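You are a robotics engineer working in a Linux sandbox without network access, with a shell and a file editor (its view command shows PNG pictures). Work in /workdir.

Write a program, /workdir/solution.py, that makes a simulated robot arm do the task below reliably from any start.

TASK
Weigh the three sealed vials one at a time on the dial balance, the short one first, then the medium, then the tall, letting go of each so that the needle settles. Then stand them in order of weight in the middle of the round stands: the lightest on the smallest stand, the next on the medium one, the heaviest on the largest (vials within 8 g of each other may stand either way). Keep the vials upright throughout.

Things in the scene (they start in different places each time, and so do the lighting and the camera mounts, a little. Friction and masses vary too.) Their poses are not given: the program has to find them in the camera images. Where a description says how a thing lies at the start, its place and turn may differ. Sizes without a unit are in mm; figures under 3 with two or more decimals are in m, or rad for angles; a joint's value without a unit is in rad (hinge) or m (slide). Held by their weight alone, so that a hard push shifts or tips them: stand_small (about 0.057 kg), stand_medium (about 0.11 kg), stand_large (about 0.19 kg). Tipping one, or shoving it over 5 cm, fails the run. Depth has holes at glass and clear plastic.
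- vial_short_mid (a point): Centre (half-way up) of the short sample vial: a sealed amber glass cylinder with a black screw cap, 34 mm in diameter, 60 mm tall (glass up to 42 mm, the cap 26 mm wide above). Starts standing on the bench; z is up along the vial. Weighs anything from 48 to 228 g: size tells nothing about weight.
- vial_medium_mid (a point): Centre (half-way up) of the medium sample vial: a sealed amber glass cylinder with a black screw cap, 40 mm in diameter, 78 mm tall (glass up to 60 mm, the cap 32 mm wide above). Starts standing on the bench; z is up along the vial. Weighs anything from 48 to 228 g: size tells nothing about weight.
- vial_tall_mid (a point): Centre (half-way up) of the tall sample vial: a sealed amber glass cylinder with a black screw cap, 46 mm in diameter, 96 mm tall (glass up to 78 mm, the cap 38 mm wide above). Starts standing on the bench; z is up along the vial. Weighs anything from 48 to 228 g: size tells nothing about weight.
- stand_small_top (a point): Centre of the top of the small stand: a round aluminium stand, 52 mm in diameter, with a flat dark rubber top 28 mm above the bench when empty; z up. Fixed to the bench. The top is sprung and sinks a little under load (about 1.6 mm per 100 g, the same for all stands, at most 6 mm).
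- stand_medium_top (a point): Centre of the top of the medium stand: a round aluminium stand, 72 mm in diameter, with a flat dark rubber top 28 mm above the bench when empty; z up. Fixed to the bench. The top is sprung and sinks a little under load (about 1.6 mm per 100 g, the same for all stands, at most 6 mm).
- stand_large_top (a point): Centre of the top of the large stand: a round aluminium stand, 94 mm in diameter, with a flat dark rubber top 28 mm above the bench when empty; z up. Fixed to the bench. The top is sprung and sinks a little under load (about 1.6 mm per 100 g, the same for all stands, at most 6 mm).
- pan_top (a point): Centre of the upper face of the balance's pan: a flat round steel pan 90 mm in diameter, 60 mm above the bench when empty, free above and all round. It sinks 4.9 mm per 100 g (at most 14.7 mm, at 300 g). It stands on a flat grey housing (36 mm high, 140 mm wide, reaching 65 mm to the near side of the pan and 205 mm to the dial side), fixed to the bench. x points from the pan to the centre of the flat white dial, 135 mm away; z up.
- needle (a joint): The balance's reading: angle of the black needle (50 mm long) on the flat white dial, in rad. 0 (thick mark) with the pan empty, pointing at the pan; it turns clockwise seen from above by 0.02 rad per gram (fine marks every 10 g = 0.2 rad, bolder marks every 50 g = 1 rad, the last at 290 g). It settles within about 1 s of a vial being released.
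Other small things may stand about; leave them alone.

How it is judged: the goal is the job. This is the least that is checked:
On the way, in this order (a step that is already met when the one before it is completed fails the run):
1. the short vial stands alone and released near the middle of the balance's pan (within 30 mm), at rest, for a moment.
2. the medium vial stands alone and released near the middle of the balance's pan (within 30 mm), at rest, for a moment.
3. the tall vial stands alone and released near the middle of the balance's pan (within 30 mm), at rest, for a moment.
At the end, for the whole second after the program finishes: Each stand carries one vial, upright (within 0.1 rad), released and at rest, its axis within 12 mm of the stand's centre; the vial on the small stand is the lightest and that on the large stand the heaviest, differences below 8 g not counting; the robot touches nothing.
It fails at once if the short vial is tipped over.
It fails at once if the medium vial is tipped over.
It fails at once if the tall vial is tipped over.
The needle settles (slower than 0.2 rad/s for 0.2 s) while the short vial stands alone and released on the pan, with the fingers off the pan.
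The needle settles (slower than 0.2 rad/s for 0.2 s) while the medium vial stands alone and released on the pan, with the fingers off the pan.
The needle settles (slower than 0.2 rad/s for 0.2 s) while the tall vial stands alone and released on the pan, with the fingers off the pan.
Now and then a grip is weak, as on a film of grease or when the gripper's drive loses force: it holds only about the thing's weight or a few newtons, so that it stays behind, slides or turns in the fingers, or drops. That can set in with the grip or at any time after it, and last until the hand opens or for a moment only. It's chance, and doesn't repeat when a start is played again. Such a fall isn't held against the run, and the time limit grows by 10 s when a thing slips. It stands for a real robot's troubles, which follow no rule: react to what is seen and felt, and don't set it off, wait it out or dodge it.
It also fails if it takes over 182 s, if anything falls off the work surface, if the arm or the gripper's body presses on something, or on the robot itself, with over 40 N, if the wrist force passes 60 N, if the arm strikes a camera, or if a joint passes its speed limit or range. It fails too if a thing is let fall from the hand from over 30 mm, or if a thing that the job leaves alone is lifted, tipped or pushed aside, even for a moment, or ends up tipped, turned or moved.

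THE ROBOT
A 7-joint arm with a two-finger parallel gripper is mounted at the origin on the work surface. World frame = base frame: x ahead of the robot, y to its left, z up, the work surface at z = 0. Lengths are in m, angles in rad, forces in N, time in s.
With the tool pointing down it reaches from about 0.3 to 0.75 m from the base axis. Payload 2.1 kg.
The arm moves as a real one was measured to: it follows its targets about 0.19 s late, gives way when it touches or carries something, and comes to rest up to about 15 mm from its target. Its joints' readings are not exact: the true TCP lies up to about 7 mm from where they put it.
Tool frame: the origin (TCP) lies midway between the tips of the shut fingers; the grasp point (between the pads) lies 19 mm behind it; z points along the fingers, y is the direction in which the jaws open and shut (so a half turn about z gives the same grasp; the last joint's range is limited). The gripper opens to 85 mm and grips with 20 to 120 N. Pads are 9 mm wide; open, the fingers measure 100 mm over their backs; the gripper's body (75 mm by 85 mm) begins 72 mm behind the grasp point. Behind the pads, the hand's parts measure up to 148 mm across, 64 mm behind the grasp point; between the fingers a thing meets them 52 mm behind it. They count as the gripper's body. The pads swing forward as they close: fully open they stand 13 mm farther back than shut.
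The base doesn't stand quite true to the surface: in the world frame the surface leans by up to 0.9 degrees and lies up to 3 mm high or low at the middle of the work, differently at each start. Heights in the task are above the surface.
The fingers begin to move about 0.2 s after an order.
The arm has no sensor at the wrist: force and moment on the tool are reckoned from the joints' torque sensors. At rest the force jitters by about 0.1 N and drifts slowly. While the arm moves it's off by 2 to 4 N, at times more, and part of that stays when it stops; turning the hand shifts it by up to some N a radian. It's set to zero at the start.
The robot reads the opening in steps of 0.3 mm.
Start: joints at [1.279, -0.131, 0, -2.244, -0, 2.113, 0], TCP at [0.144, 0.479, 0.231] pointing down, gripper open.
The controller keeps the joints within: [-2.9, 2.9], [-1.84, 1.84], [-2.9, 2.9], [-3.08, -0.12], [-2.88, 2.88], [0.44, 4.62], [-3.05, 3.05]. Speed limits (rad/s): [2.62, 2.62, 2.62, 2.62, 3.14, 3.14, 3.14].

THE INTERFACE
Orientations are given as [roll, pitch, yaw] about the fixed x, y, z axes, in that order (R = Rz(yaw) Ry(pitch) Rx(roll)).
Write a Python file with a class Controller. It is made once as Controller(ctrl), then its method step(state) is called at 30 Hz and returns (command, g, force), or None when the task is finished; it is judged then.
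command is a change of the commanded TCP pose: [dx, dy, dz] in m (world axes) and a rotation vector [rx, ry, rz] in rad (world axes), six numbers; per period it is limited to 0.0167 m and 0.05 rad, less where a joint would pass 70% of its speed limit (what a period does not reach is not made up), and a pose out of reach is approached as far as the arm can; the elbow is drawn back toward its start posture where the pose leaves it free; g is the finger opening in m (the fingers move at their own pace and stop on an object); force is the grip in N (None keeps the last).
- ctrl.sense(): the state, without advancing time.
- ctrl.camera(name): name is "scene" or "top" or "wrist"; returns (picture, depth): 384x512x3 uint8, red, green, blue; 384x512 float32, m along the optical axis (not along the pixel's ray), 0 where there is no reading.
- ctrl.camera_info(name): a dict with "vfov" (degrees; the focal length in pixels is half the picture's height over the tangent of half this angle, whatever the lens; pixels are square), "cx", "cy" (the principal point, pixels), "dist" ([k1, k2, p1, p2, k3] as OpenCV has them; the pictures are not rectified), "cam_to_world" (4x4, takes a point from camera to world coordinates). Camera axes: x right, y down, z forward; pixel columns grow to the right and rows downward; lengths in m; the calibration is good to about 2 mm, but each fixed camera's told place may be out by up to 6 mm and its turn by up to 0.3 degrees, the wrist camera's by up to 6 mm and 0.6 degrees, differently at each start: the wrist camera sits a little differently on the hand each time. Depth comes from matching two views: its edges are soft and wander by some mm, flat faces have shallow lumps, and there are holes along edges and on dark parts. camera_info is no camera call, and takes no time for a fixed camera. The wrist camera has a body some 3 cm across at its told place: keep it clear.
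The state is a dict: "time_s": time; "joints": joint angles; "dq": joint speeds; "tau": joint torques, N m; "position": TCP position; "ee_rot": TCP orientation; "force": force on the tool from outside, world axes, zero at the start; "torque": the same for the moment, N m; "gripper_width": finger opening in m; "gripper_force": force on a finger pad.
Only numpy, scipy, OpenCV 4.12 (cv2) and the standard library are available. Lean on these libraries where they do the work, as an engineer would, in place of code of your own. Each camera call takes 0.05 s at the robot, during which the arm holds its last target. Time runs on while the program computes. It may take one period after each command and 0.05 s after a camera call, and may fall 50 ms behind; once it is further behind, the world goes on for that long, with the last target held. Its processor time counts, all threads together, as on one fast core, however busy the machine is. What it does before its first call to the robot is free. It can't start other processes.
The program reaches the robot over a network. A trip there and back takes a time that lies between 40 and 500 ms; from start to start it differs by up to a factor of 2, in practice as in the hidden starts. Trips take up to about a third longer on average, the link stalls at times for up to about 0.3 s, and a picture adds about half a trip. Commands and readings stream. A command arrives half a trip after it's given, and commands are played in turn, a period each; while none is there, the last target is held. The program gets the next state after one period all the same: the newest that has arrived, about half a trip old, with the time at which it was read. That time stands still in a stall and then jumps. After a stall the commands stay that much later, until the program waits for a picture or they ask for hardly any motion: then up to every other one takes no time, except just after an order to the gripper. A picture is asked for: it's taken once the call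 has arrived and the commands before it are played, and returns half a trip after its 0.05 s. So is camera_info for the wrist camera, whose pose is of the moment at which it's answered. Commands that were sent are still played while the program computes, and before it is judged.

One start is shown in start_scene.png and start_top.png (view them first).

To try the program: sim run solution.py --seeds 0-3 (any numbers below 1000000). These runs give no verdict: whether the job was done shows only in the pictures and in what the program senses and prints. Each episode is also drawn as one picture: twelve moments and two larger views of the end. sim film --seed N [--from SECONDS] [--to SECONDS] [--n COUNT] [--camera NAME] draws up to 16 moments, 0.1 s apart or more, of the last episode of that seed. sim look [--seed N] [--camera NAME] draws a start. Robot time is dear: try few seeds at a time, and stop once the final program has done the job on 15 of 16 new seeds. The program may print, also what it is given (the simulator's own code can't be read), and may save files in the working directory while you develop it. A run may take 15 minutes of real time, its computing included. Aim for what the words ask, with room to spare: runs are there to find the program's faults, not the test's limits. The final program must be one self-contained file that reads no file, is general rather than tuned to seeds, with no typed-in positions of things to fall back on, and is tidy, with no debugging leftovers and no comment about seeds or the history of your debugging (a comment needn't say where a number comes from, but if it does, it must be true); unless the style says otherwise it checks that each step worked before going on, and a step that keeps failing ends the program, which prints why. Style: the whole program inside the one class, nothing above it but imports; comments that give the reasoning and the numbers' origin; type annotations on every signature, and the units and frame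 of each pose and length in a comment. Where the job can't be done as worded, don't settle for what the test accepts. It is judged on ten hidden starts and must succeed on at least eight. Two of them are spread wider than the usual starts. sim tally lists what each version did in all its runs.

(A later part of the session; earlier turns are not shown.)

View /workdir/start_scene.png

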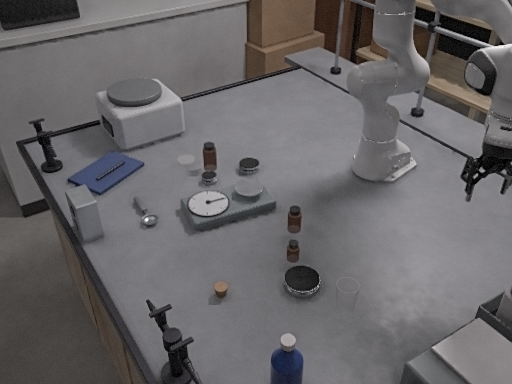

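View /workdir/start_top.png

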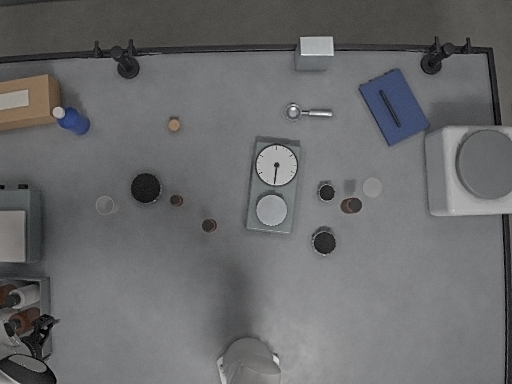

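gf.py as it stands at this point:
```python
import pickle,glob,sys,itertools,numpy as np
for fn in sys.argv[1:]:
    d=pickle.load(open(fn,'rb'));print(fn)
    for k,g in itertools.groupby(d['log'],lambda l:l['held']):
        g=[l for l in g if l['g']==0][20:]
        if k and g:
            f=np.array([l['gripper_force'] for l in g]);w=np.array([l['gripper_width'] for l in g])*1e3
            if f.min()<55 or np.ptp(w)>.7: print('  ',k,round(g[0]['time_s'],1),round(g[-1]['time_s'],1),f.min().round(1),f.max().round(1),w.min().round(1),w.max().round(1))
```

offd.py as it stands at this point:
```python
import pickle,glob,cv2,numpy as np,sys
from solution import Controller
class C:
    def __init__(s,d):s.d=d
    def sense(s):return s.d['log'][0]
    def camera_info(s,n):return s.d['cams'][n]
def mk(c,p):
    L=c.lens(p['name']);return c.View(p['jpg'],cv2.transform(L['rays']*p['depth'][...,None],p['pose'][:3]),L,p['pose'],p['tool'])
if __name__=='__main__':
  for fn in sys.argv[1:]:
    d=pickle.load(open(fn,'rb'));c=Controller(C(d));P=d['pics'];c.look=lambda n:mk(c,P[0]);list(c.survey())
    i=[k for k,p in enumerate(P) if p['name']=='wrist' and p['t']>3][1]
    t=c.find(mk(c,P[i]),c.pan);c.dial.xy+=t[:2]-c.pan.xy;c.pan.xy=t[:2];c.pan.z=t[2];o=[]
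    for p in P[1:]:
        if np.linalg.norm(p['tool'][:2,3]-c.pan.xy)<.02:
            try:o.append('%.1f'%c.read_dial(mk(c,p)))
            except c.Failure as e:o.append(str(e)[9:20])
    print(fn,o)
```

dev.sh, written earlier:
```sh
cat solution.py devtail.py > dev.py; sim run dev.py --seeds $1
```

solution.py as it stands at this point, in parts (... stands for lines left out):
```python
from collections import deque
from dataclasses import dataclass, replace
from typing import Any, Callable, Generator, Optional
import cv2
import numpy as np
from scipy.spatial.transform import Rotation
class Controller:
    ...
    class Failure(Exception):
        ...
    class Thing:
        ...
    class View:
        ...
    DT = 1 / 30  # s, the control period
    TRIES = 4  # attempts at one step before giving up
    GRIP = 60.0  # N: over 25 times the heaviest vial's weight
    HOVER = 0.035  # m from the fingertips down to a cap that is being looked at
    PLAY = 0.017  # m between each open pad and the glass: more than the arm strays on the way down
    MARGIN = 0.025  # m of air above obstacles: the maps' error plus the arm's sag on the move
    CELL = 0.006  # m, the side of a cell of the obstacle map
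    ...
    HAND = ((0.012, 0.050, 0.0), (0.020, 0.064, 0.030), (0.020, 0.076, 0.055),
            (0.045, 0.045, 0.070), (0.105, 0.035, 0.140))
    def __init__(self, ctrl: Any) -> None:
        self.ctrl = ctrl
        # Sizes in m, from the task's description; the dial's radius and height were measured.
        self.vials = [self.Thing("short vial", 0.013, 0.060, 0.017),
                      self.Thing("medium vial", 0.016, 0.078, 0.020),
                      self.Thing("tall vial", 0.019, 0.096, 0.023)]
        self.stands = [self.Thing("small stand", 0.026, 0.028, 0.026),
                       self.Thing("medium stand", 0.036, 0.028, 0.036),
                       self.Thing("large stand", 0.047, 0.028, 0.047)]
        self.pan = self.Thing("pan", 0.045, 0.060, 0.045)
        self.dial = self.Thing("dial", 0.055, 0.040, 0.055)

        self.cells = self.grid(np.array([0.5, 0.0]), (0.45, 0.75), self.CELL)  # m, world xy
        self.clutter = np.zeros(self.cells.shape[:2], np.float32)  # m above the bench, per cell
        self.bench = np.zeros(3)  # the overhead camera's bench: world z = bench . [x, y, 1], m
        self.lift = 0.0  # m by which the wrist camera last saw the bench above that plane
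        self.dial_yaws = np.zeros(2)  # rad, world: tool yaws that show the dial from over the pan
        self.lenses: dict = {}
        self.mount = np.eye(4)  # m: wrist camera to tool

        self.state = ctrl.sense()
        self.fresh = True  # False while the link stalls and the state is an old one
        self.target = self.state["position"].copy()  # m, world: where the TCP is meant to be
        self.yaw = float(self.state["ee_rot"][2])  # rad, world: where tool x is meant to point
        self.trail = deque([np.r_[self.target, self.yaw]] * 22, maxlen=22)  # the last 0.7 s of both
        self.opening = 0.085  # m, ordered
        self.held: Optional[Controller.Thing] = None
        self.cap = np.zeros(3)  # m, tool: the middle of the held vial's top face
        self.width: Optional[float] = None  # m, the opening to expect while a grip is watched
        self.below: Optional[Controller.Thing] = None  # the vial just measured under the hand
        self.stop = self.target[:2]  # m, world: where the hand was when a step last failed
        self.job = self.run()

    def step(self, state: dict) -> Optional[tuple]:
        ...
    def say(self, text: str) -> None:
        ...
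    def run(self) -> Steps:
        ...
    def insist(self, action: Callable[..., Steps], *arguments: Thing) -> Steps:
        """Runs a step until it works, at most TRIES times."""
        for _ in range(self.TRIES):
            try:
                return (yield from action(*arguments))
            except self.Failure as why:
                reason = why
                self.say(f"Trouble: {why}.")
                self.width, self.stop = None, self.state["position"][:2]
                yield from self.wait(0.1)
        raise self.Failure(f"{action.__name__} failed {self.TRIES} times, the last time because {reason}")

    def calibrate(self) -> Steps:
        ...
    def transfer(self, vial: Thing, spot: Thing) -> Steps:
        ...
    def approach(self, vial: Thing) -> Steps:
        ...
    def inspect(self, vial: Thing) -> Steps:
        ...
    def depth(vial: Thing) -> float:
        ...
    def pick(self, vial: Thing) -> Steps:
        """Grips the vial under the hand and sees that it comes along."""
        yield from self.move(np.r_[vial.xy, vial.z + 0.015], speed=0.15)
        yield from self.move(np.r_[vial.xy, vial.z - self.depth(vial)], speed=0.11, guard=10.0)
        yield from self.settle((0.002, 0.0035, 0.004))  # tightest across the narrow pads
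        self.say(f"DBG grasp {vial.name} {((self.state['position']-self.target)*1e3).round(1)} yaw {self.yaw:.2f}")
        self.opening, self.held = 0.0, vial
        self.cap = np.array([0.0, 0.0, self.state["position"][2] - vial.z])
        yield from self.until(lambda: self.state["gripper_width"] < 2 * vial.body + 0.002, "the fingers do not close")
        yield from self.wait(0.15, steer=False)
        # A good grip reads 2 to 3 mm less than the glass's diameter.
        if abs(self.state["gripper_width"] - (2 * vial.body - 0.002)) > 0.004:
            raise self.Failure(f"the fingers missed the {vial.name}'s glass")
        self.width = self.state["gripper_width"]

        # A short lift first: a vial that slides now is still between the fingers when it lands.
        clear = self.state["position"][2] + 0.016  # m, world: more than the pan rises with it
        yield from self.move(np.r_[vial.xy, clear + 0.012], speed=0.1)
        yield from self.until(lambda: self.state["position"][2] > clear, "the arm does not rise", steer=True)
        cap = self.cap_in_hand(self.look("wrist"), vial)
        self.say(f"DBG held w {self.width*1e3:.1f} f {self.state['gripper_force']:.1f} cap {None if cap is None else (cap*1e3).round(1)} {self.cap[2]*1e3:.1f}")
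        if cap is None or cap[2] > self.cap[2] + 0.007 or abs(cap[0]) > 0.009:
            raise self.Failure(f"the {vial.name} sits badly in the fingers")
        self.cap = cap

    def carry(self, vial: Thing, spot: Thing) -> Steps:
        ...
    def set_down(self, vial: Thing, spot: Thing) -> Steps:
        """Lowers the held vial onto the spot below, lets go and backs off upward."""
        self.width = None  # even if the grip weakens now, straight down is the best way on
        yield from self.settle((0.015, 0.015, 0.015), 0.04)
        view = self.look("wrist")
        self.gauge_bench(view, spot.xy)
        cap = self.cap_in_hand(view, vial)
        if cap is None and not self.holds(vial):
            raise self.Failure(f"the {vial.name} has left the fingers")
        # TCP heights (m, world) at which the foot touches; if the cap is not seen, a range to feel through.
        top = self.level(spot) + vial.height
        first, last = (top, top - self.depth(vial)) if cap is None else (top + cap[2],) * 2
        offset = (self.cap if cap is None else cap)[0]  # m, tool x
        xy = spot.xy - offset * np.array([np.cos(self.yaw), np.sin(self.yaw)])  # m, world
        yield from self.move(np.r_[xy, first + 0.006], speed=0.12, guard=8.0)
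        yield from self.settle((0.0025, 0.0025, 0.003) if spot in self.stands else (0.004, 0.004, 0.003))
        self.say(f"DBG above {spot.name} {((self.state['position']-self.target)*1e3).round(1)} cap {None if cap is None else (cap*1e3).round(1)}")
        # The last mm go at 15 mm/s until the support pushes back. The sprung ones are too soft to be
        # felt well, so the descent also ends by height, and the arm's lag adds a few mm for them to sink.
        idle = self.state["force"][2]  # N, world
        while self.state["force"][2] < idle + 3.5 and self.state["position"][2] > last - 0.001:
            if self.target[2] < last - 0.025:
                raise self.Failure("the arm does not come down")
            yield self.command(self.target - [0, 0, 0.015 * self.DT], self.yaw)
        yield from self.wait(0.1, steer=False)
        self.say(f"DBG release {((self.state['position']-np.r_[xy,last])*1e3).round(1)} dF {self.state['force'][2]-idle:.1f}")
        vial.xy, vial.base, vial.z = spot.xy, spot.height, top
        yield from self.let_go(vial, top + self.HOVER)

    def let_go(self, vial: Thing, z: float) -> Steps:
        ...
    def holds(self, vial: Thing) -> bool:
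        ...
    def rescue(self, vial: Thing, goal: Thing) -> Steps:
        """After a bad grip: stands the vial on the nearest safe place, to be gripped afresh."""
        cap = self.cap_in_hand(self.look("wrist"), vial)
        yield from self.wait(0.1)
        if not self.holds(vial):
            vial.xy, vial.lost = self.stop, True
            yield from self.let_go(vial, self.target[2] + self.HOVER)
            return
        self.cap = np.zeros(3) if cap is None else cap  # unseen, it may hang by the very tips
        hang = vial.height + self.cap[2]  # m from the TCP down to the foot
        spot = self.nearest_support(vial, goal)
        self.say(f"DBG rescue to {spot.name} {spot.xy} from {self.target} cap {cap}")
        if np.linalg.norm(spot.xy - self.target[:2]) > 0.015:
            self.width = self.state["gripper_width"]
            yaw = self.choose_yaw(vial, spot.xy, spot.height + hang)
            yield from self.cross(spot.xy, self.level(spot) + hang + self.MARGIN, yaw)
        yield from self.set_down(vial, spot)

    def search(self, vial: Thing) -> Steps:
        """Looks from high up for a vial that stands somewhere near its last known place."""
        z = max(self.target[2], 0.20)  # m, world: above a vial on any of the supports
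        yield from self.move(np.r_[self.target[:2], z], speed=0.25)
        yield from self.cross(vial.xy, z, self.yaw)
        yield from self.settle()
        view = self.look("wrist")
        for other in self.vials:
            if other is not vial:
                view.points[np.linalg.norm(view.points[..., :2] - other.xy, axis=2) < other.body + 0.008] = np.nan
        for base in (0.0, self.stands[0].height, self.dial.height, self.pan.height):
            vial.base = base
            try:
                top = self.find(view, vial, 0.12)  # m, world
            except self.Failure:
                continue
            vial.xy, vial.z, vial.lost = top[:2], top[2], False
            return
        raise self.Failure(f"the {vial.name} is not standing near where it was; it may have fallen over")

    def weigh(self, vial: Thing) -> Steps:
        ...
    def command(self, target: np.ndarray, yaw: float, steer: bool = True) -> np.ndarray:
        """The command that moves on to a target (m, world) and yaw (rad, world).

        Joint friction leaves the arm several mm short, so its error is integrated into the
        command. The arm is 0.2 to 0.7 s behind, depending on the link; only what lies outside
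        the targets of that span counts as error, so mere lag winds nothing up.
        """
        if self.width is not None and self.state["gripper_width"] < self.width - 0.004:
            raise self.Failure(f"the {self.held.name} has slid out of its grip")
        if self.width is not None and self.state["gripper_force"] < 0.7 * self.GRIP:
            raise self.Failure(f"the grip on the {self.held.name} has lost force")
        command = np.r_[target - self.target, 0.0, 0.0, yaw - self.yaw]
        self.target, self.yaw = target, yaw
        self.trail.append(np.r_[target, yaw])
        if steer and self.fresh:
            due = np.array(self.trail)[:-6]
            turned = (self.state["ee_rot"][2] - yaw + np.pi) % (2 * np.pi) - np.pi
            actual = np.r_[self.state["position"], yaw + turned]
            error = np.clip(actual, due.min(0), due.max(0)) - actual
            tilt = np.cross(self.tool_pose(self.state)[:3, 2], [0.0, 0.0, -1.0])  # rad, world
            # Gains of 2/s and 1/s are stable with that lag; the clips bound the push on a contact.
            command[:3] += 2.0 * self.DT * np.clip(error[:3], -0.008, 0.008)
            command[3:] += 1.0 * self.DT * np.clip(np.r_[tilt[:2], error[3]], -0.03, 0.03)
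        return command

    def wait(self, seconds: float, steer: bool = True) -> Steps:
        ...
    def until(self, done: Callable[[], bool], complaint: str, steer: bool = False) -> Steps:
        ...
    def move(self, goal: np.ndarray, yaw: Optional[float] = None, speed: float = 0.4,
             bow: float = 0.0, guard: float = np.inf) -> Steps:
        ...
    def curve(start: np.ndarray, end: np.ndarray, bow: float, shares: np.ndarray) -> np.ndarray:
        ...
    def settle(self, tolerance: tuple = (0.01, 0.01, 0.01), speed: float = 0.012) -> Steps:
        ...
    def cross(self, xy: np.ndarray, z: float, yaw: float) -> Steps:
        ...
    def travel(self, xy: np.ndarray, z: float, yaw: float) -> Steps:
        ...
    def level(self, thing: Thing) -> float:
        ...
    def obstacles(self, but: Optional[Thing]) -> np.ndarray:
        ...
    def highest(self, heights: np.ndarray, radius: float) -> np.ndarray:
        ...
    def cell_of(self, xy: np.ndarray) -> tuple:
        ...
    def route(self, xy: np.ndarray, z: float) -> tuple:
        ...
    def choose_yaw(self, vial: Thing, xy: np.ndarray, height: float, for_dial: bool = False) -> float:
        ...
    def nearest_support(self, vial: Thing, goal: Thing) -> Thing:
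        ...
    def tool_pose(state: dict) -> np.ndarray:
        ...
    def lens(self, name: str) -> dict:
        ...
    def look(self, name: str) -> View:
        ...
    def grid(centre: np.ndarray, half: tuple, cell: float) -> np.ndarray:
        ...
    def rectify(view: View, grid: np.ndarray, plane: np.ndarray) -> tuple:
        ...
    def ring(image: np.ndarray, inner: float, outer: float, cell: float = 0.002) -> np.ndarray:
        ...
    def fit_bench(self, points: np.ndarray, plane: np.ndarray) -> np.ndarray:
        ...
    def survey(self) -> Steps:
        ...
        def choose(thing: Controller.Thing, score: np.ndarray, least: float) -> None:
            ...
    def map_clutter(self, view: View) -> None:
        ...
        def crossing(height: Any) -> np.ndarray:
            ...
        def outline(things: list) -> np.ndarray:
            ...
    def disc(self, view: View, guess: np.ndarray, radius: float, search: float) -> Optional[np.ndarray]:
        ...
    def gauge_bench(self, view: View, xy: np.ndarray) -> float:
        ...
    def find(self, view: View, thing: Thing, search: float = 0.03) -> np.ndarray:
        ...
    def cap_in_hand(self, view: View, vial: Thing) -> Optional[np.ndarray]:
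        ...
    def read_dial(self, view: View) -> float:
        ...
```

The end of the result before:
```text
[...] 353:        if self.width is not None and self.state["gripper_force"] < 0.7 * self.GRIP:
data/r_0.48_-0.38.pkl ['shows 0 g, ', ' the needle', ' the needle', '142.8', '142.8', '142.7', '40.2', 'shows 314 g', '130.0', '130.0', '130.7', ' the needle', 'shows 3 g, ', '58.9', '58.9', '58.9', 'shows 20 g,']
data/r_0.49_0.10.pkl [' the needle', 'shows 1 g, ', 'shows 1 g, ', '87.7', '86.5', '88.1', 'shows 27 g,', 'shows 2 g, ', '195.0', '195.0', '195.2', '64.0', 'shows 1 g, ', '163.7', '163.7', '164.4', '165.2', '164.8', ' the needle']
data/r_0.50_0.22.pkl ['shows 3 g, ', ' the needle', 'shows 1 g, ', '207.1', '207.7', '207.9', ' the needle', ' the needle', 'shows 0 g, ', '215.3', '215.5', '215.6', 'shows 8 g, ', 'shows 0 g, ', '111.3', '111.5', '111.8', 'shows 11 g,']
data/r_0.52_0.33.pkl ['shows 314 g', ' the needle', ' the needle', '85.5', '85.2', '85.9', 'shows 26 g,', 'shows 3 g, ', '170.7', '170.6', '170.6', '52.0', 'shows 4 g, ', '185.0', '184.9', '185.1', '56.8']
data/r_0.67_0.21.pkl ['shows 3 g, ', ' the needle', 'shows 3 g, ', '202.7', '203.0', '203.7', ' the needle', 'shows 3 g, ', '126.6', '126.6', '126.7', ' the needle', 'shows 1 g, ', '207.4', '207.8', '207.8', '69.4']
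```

```bash
cd /workdir; python3 - <<'E'
s=open('solution.py').read()
def rep(a,b):
    global s
    assert s.count(a)==1,a
    s=s.replace(a,b)
rep("self.width: Optional[float] = None  # m, the opening to expect while a grip is watched","self.watch = (-np.inf, -np.inf)  # the least opening (m) and pad force (N) of a sound grip")
rep('''self.width, self.stop = None, self.state["position"][:2]''','''self.watch, self.stop = (-np.inf, -np.inf), self.state["position"][:2]''')
rep('''            raise self.Failure(f"the fingers missed the {vial.name}'s glass")
        self.width = self.state["gripper_width"]
''','''            raise self.Failure(f"the fingers missed the {vial.name}'s glass")
        # If the glass slides out, the fingers close by the 8 mm to the cap, or further.
        self.watch = (self.state["gripper_width"] - 0.004, 0.7 * self.GRIP)
''')
rep("{self.width*1e3:.1f}","{self.state['gripper_width']*1e3:.1f}")
rep("self.width = None  # even","self.watch = (-np.inf, -np.inf)  # even")
rep('''            self.width = self.state["gripper_width"]
''','''            self.watch = (self.state["gripper_width"] - 0.004, -np.inf)
''')
rep('''self.width is not None and self.state["gripper_width"] < self.width - 0.004''','''self.state["gripper_width"] < self.watch[0]''')
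rep('''self.width is not None and self.state["gripper_force"] < 0.7 * self.GRIP''','''self.state["gripper_force"] < self.watch[1]''')
rep('''        yield from self.cross(vial.xy, z, self.yaw)
''','''        aside = 0.06 * np.array([np.cos(self.yaw), np.sin(self.yaw)])  # m, world: fingers out of the way
        yield from self.cross(vial.xy + aside, z, self.yaw)
''')
open('solution.py','w').write(s)
E
sh dev.sh 5-10 > o.txt; grep -vE "DBG (grasp|held|above|release)" o.txt; python3 gf.py $(grep saved o.txt | awk '{print "data/r_"$2".pkl"}')
```

```text
seed 5: stopped at 133.35 s: the program stopped with an error, or used up its computing time (133.35 s, 0.78 s of it while the program computed)
  peaks (forces smoothed over 0.04 s; joint_speed as a share of its limit): {'wrist_N': 8.65, 'joint_speed': 0.44}
  printed:
    Traceback (most recent call last):
      File "/workdir/dev.py", line 768, in step
        _pk.dump(dict(log=s.log,pics=s.pics,msgs=s.msgs,cams={k:{a:b for a,b in v.items() if a!='rays'} for k,v in s.lenses.items()}),open('/workdir/data/r_%s.pkl'%key,'wb')); print('saved',key)
        ~~~~~~~~^^^^^^^^^^^^^^^^^^^^^^^^^^^^^^^^^^^^^^^^^^^^^^^^^^^^^^^^^^^^^^^^^^^^^^^^^^^^^^^^^^^^^^^^^^^^^^^^^^^^^^^^^^^^^^^^^^^^^^^^^^^^^^^^^^^^^^^^^^^^^^^^^^^^^^^^^^^^^^
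    OSError: [Errno 27] File too large
    [  7.4 s] DBG mount [-5.01475659 -1.42070827] lift -7.812724515061725e-05 shift [-2.61935251 -3.85728208]
    [ 12.2 s] Trouble: the grip on the short vial has lost force.
    [ 12.6 s] DBG rescue to place it came from [0.46996865 0.29856072] from [0.46996865 0.29856072 0.02346171] cap [-0.00185131  0.         -0.04595823]
    [ 28.1 s] The short vial is on the pan, 1.8 mm from the aim.
    [ 28.7 s] The short vial weighs 104 g.
    [ 28.7 s] DBG 104.3 104.5 sunk 110
    [ 38.6 s] The short vial is on the bench, 2.9 mm from the aim.
    [ 45.7 s] Trouble: the grip on the medium vial has lost force.
    [ 46.1 s] DBG rescue to place it came from [ 0.45526148 -0.1784091 ] from [ 0.45526148 -0.1784091   0.10320518] cap [-0.00237169  0.         -0.05009011]
    [ 60.9 s] The medium vial is on the pan, 3.4 mm from the aim.
    [ 61.5 s] The medium vial weighs 74 g.
    [ 61.5 s] DBG 73.8 73.9 sunk 81
    [ 65.7 s] Trouble: the grip on the medium vial has lost force.
    [ 66.0 s] DBG rescue to bench [ 0.45526148 -0.1784091 ] from [ 0.48561189 -0.1188487   0.11421162] cap [-0.00156143  0.         -0.04843487]
    [ 79.8 s] The medium vial is on the bench, 2.3 mm from the aim.
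    [ 93.2 s] The tall vial is on the pan, 3.8 mm from the aim.
    [ 93.7 s] The tall vial weighs 172 g.
    [ 93.7 s] DBG 172.0 172.0 sunk 184
    [106.1 s] The tall vial is on the large stand, 2.2 mm from the aim.
    [119.3 s] The medium vial is on the small stand, 2.4 mm from the aim.
    [133.1 s] The short vial is on the medium stand, 2.4 mm from the aim.
    [133.1 s] Done.
seed 6: ran (110.97 s, 0.82 s of it while the program computed)
  peaks (forces smoothed over 0.04 s; joint_speed as a share of its limit): {'wrist_N': 6.64, 'joint_speed': 0.44}
  printed:
    [  7.3 s] DBG mount [ 0.17886644 -1.41710686] lift -0.0024807446267674053 shift [ 1.64643099 -0.23841938]
    [ 18.6 s] The short vial is on the pan, 2.7 mm from the aim.
    [ 19.3 s] The short vial weighs 97 g.
    [ 19.3 s] DBG 96.7 96.9 sunk 114
    [ 28.9 s] The short vial is on the bench, 3.0 mm from the aim.
    [ 41.5 s] The medium vial is on the pan, 3.2 mm from the aim.
    [ 42.0 s] The medium vial weighs 208 g.
    [ 42.0 s] DBG 207.8 207.9 sunk 215
    [ 52.3 s] The medium vial is on the bench, 4.4 mm from the aim.
    [ 67.0 s] The tall vial is on the pan, 3.8 mm from the aim.
    [ 67.6 s] The tall vial weighs 112 g.
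    [ 67.6 s] DBG 111.8 111.7 sunk 118
    [ 79.2 s] The tall vial is on the medium stand, 2.5 mm from the aim.
    [ 93.2 s] The medium vial is on the large stand, 3.0 mm from the aim.
    [109.2 s] The short vial is on the small stand, 2.4 mm from the aim.
    [109.2 s] Done.
    saved 0.42_0.05
seed 7: ran (23.57 s, 0.54 s of it while the program computed)
  peaks (forces smoothed over 0.04 s; joint_speed as a share of its limit): {'wrist_N': 6.26, 'joint_speed': 0.44}
  printed:
    [  7.2 s] DBG mount [0.08462554 1.49991448] lift 0.008068331349416523 shift [-1.13651108 -4.28081508]
    [ 21.0 s] The short vial is on the pan, 3.5 mm from the aim.
    [ 21.0 s] Trouble: more than the needle is dark on the dial.
    [ 21.4 s] Trouble: more than the needle is dark on the dial.
    [ 21.7 s] Trouble: more than the needle is dark on the dial.
    [ 21.9 s] Trouble: more than the needle is dark on the dial.
    [ 22.2 s] Giving up: weigh failed 4 times, the last time because more than the needle is dark on the dial.
    saved 0.43_-0.07
seed 8: ran (47.69 s, 0.53 s of it while the program computed)
  peaks (forces smoothed over 0.04 s; joint_speed as a share of its limit): {'wrist_N': 8.11, 'joint_speed': 0.55}
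  printed:
    [  7.0 s] DBG mount [0.25748985 1.74711891] lift -0.002007028885423667 shift [-2.15395409 -1.29861989]
    [ 19.4 s] The short vial is on the pan, 2.1 mm from the aim.
    [ 20.0 s] Trouble: more than the needle is dark on the dial.
    [ 20.8 s] The short vial weighs 57 g.
    [ 20.8 s] DBG 57.5 57.5 sunk 64
    [ 32.1 s] The short vial is on the bench, 4.5 mm from the aim.
    [ 32.1 s] DBG room [14, 30, 30, 15, 30]
    [ 44.8 s] The medium vial is on the pan, 3.7 mm from the aim.
    [ 44.8 s] Trouble: more than the needle is dark on the dial.
    [ 45.3 s] Trouble: more than the needle is dark on the dial.
    [ 45.7 s] Trouble: more than the needle is dark on the dial.
    [ 46.0 s] Trouble: more than the needle is dark on the dial.
    [ 46.3 s] Giving up: weigh failed 4 times, the last time because more than the needle is dark on the dial.
    saved 0.52_-0.27
seed 9: ran (117.81 s, 0.75 s of it while the program computed)
  peaks (forces smoothed over 0.04 s; joint_speed as a share of its limit): {'wrist_N': 7.75, 'joint_speed': 0.6}
  printed:
    [  7.3 s] DBG mount [-1.92744588 -2.43321604] lift 0.0034461999464709906 shift [ -7.96879924 -11.08517335]
    [ 21.9 s] The short vial is on the pan, 2.6 mm from the aim.
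    [ 22.4 s] Trouble: more than the needle is dark on the dial.
    [ 23.0 s] The short vial weighs 71 g.
    [ 23.0 s] DBG 70.6 71.5 sunk 72
    [ 34.2 s] The short vial is on the bench, 2.5 mm from the aim.
    [ 34.2 s] DBG room [30, 30, 30, 6, 30]
    [ 48.1 s] The medium vial is on the pan, 3.2 mm from the aim.
    [ 48.6 s] The medium vial weighs 88 g.
    [ 48.6 s] DBG 87.9 87.6 sunk 85
    [ 51.8 s] DBG room [27, 19, 19, -6, 30]
    [ 59.2 s] The medium vial is on the bench, 2.0 mm from the aim.
    [ 72.0 s] The tall vial is on the pan, 4.9 mm from the aim.
    [ 72.5 s] Trouble: more than the needle is dark on the dial.
    [ 73.1 s] The tall vial weighs 114 g.
    [ 73.1 s] DBG 115.2 114.5 sunk 115
    [ 84.5 s] The tall vial is on the large stand, 1.5 mm from the aim.
    [ 84.5 s] DBG room [27, 19, 19, -6, 30]
    [101.9 s] The medium vial is on the medium stand, 1.7 mm from the aim.
    [116.2 s] The short vial is on the small stand, 2.0 mm from the aim.
    [116.2 s] Done.
    saved 0.43_-0.21
seed 10: stopped at 127.62 s: the program stopped with an error, or used up its computing time (127.62 s, 0.57 s of it while the program computed)
  peaks (forces smoothed over 0.04 s; joint_speed as a share of its limit): {'wrist_N': 7.34, 'joint_speed': 0.56}
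  printed:
    Traceback (most recent call last):
      File "/workdir/dev.py", line 768, in step
        _pk.dump(dict(log=s.log,pics=s.pics,msgs=s.msgs,cams={k:{a:b for a,b in v.items() if a!='rays'} for k,v in s.lenses.items()}),open('/workdir/data/r_%s.pkl'%key,'wb')); print('saved',key)
        ~~~~~~~~^^^^^^^^^^^^^^^^^^^^^^^^^^^^^^^^^^^^^^^^^^^^^^^^^^^^^^^^^^^^^^^^^^^^^^^^^^^^^^^^^^^^^^^^^^^^^^^^^^^^^^^^^^^^^^^^^^^^^^^^^^^^^^^^^^^^^^^^^^^^^^^^^^^^^^^^^^^^^^
    OSError: [Errno 27] File too large
    [  7.2 s] DBG mount [2.87035031 4.86487563] lift -0.0046228608194060945 shift [ 1.33808095 -6.09792294]
    [ 12.4 s] Trouble: the grip on the short vial has lost force.
    [ 12.7 s] DBG rescue to place it came from [ 0.46193447 -0.22334089] from [ 0.46193447 -0.22334089  0.01917259] cap [ 0.00017268 -0.         -0.04303336]
    [ 28.0 s] The short vial is on the pan, 3.5 mm from the aim.
    [ 28.5 s] The short vial weighs 198 g.
    [ 28.5 s] DBG 197.8 198.1 sunk 200
    [ 39.2 s] The short vial is on the bench, 1.8 mm from the aim.
    [ 51.0 s] The medium vial is on the pan, 4.8 mm from the aim.
    [ 51.5 s] The medium vial weighs 187 g.
    [ 51.5 s] DBG 186.7 187.1 sunk 184
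    [ 62.0 s] The medium vial is on the bench, 2.2 mm from the aim.
    [ 76.0 s] The tall vial is on the pan, 4.0 mm from the aim.
    [ 76.5 s] The tall vial weighs 108 g.
    [ 76.5 s] DBG 107.7 107.9 sunk 111
    [ 86.7 s] The tall vial is on the small stand, 3.3 mm from the aim.
    [ 99.6 s] The medium vial is on the medium stand, 4.8 mm from the aim.
    [105.9 s] Trouble: the grip on the short vial has lost force.
    [106.2 s] DBG rescue to place it came from [ 0.46456017 -0.22488232] from [ 0.46456017 -0.22488232  0.04146177] cap [-0.00199563 -0.         -0.02366102]
    [111.3 s] Trouble: the short vial is not seen where it should be.
    [127.5 s] The short vial is on the large stand, 3.1 mm from the aim.
    [127.5 s] Done.
seed 5 drawn, picture: /workdir/pics/film_24_5.png
seed 6 drawn, picture: /workdir/pics/film_24_6.png
seed 7 drawn, picture: /workdir/pics/film_24_7.png
seed 8 drawn, picture: /workdir/pics/film_24_8.png
seed 9 drawn, picture: /workdir/pics/film_24_9.png
seed 10 drawn, picture: /workdir/pics/film_24_10.png
6 run
Traceback (most recent call last):
  File "/workdir/gf.py", line 3, in <module>
    d=pickle.load(open(fn,'rb'));print(fn)
                  ~~~~^^^^^^^^^
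FileNotFoundError: [Errno 2] No such file or directory: 'data/r_for.pkl'
```

```bash
cd /workdir; ls -la data/r_*; cat > b.py <<'E'
from offd import *
o=[]
for fn in ['0.43_-0.07','0.52_-0.27','0.43_-0.21']:
    d=pickle.load(open('data/r_%s.pkl'%fn,'rb'));c=Controller(C(d));P=d['pics'];c.look=lambda n:mk(c,P[0]);list(c.survey())
    t=c.find(mk(c,P[2]),c.pan);c.dial.xy+=t[:2]-c.pan.xy;c.pan.xy=t[:2];c.pan.z=t[2]
    for tt,m in [m for m in d['msgs'] if 'Trouble: more' in m[1]][:2]:
        p=min(P,key=lambda p:abs(p['t']-tt-.15));v=mk(c,p)
        grid=c.grid(c.dial.xy,(.08,.08),.001);g=c.rectify(v,grid,np.array([0,0,c.pan.z-.017]))[0].mean(2)
        con=c.ring(g,.012,.04,.001)-c.ring(g,0,.007,.001);con[np.linalg.norm(grid-c.dial.xy,axis=2)>.025]=0;hub=grid.reshape(-1,2)[con.argmax()]
        face=abs(np.linalg.norm(grid-hub,axis=2)-.027)<.016;dark=np.maximum(.75-g/np.median(g[face]),0)*face
        im=np.dstack([g,g,np.where(dark>0,255,g)]).astype('u1');o.append(cv2.resize(im,None,fx=3,fy=3,interpolation=0))
cv2.imwrite('m.png',np.vstack([np.hstack(o[:3]),np.hstack(o[3:6])]))
E
python3 b.py; sim film --seed 10 --from 104.5 --to 114 --n 16 --camera wrist; grep -A60 "^seed 10: " o.txt | tail -22
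```

View /workdir/m.png

```text
-rw-r--r-- 1 agent agent 58291948 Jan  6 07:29 data/r_0.42_0.05.pkl
-rw-r--r-- 1 agent agent 15505368 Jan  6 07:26 data/r_0.43_-0.07.pkl
-rw-r--r-- 1 agent agent 63947752 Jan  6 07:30 data/r_0.43_-0.21.pkl
-rw-r--r-- 1 agent agent 67108864 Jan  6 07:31 data/r_0.46_-0.22.pkl
-rw-r--r-- 1 agent agent 67108864 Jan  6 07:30 data/r_0.47_0.30.pkl
-rw-r--r-- 1 agent agent 58291614 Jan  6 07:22 data/r_0.48_-0.38.pkl
-rw-r--r-- 1 agent agent 61102827 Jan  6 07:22 data/r_0.49_0.10.pkl
-rw-r--r-- 1 agent agent 58831788 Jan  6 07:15 data/r_0.50_0.22.pkl
-rw-r--r-- 1 agent agent 31043804 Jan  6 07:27 data/r_0.52_-0.27.pkl
-rw-r--r-- 1 agent agent 62575886 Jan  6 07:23 data/r_0.52_0.33.pkl
-rw-r--r-- 1 agent agent 58397905 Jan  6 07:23 data/r_0.67_0.21.pkl
picture: /workdir/pics/part_0_10.png
    [ 68.8 s] DBG held w 44.2 f 63.5 cap [  0.4  -0.  -55. ] -55.3
    [ 73.4 s] DBG above pan [-0.6  1.4  1.1] cap [  0.9  -0.  -54.8]
    [ 74.3 s] DBG release [ 3.2  0.9 -1.8] dF 1.8
    [ 76.0 s] The tall vial is on the pan, 4.0 mm from the aim.
    [ 76.5 s] The tall vial weighs 108 g.
    [ 76.5 s] DBG 107.7 107.9 sunk 111
    [ 78.3 s] DBG grasp tall vial [ 0.4 -0.4  0.7] yaw -2.01
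    [ 79.6 s] DBG held w 44.2 f 64.5 cap [ -2.   -0.  -53.2] -54.3
    [ 83.9 s] DBG above small stand [-2.7 -1.3  1.9] cap [ -1.9  -0.  -53.3]
    [ 84.8 s] DBG release [ 0.2  0.  -1.9] dF 2.5
    [ 86.7 s] The tall vial is on the small stand, 3.3 mm from the aim.
    [ 91.0 s] DBG grasp medium vial [ 1.7 -0.8  0.8] yaw -2.61
    [ 92.4 s] DBG held w 37.9 f 62.0 cap [  0.9  -0.  -52.9] -54.2
    [ 96.8 s] DBG above medium stand [-1.  -0.8  1.8] cap [  0.9  -0.  -52.9]
    [ 97.7 s] DBG release [-0.4 -0.6 -2. ] dF 2.9
    [ 99.6 s] The medium vial is on the medium stand, 4.8 mm from the aim.
    [104.6 s] DBG grasp short vial [ 0.7 -0.4 -1. ] yaw -0.96
    [105.9 s] Trouble: the grip on the short vial has lost force.
    [106.2 s] DBG rescue to place it came from [ 0.46456017 -0.22488232] from [ 0.46456017 -0.22488232  0.04146177] cap [-0.00199563 -0.         -0.02366102]
    [107.4 s] DBG above place it came from [-1.5  1.3 -1.4] cap [ -1.8  -0.  -22.3]
    [108.7 s] DBG release [-3.   2.8  3.2] dF 3.7
    [111.3 s] Trouble: the short vial is not seen where it should be.
```

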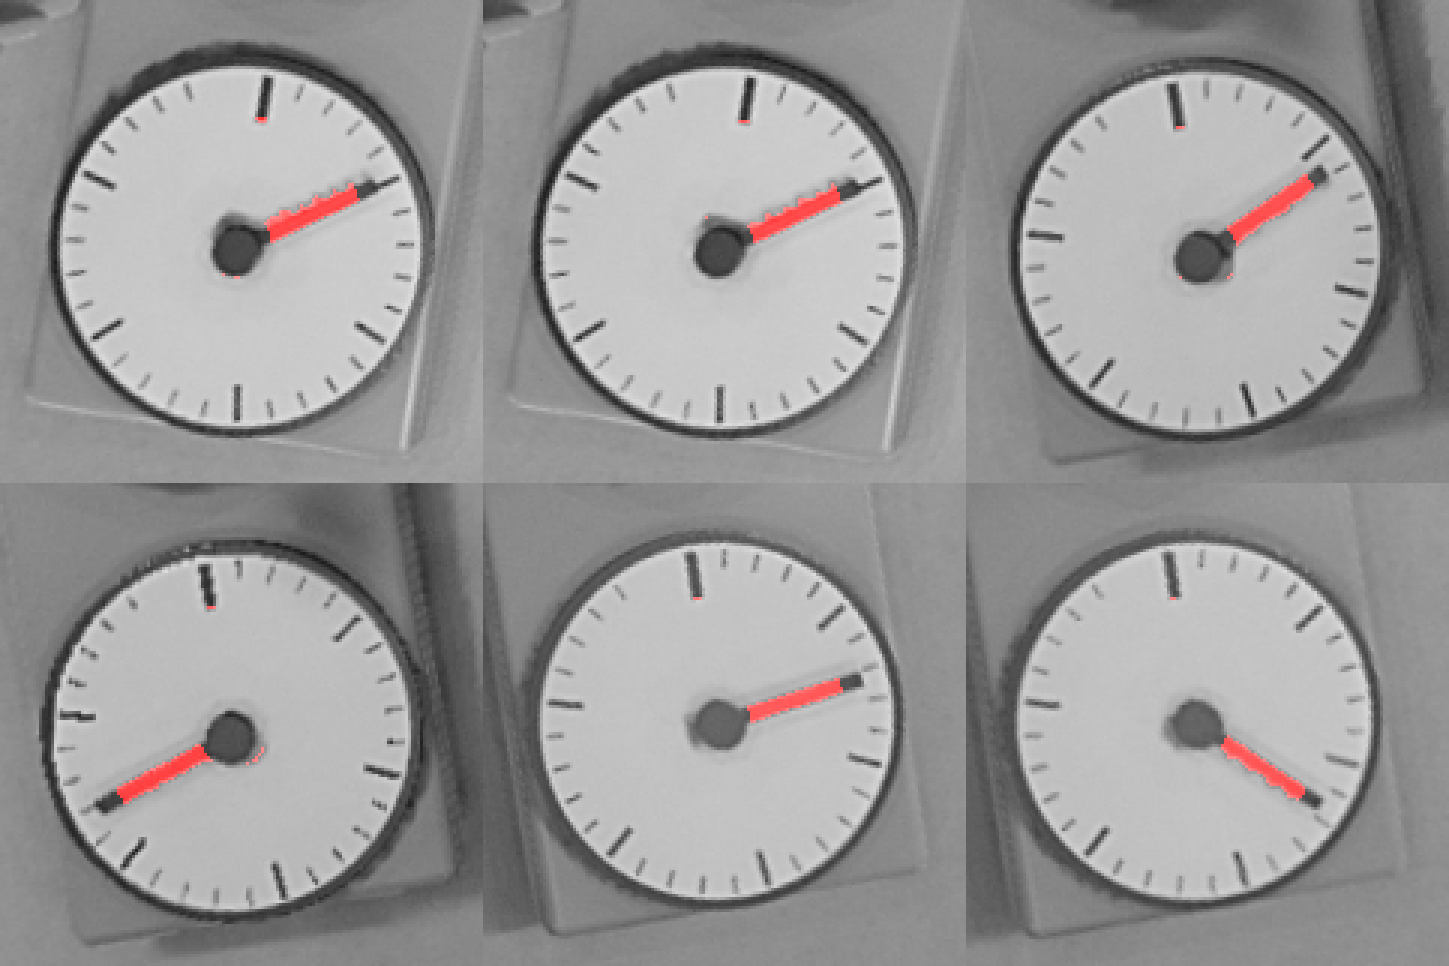

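View /workdir/pics/part_0_10.png

```bash
cd /workdir; grep -A40 "111.3 s. Trouble" o.txt | head -12
```

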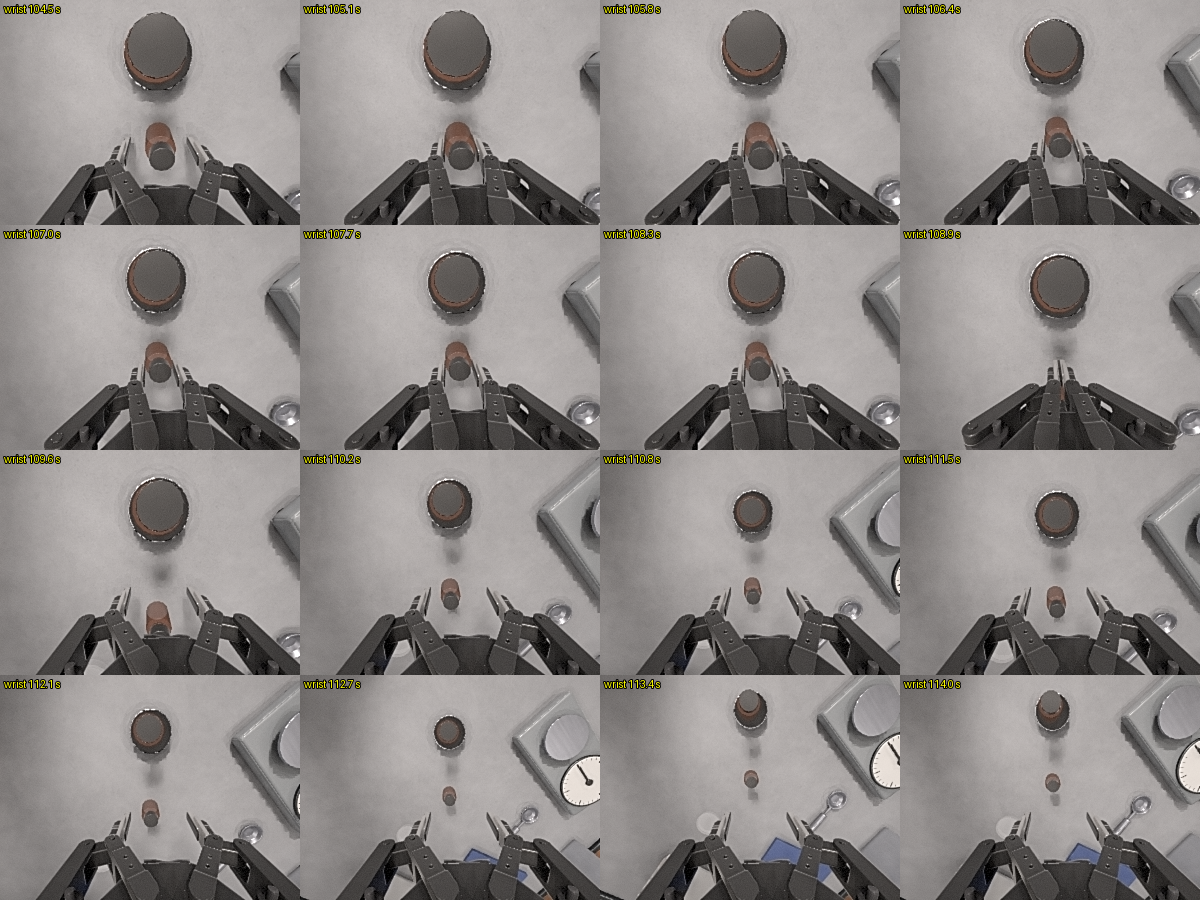

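```text
    [111.3 s] Trouble: the short vial is not seen where it should be.
    [116.5 s] DBG grasp short vial [-2.8  0.   3.3] yaw -0.96
    [117.8 s] DBG held w 31.5 f 61.6 cap [ -0.3  -0.  -39.7] -40.7
    [124.4 s] DBG above large stand [-1.7 -1.8  0.4] cap [ -0.6  -0.  -39.6]
    [125.5 s] DBG release [ 0.9 -1.1 -1.7] dF 2.6
    [127.5 s] The short vial is on the large stand, 3.1 mm from the aim.
    [127.5 s] Done.
seed 5 drawn, picture: /workdir/pics/film_24_5.png
seed 6 drawn, picture: /workdir/pics/film_24_6.png
seed 7 drawn, picture: /workdir/pics/film_24_7.png
seed 8 drawn, picture: /workdir/pics/film_24_8.png
seed 9 drawn, picture: /workdir/pics/film_24_9.png
```

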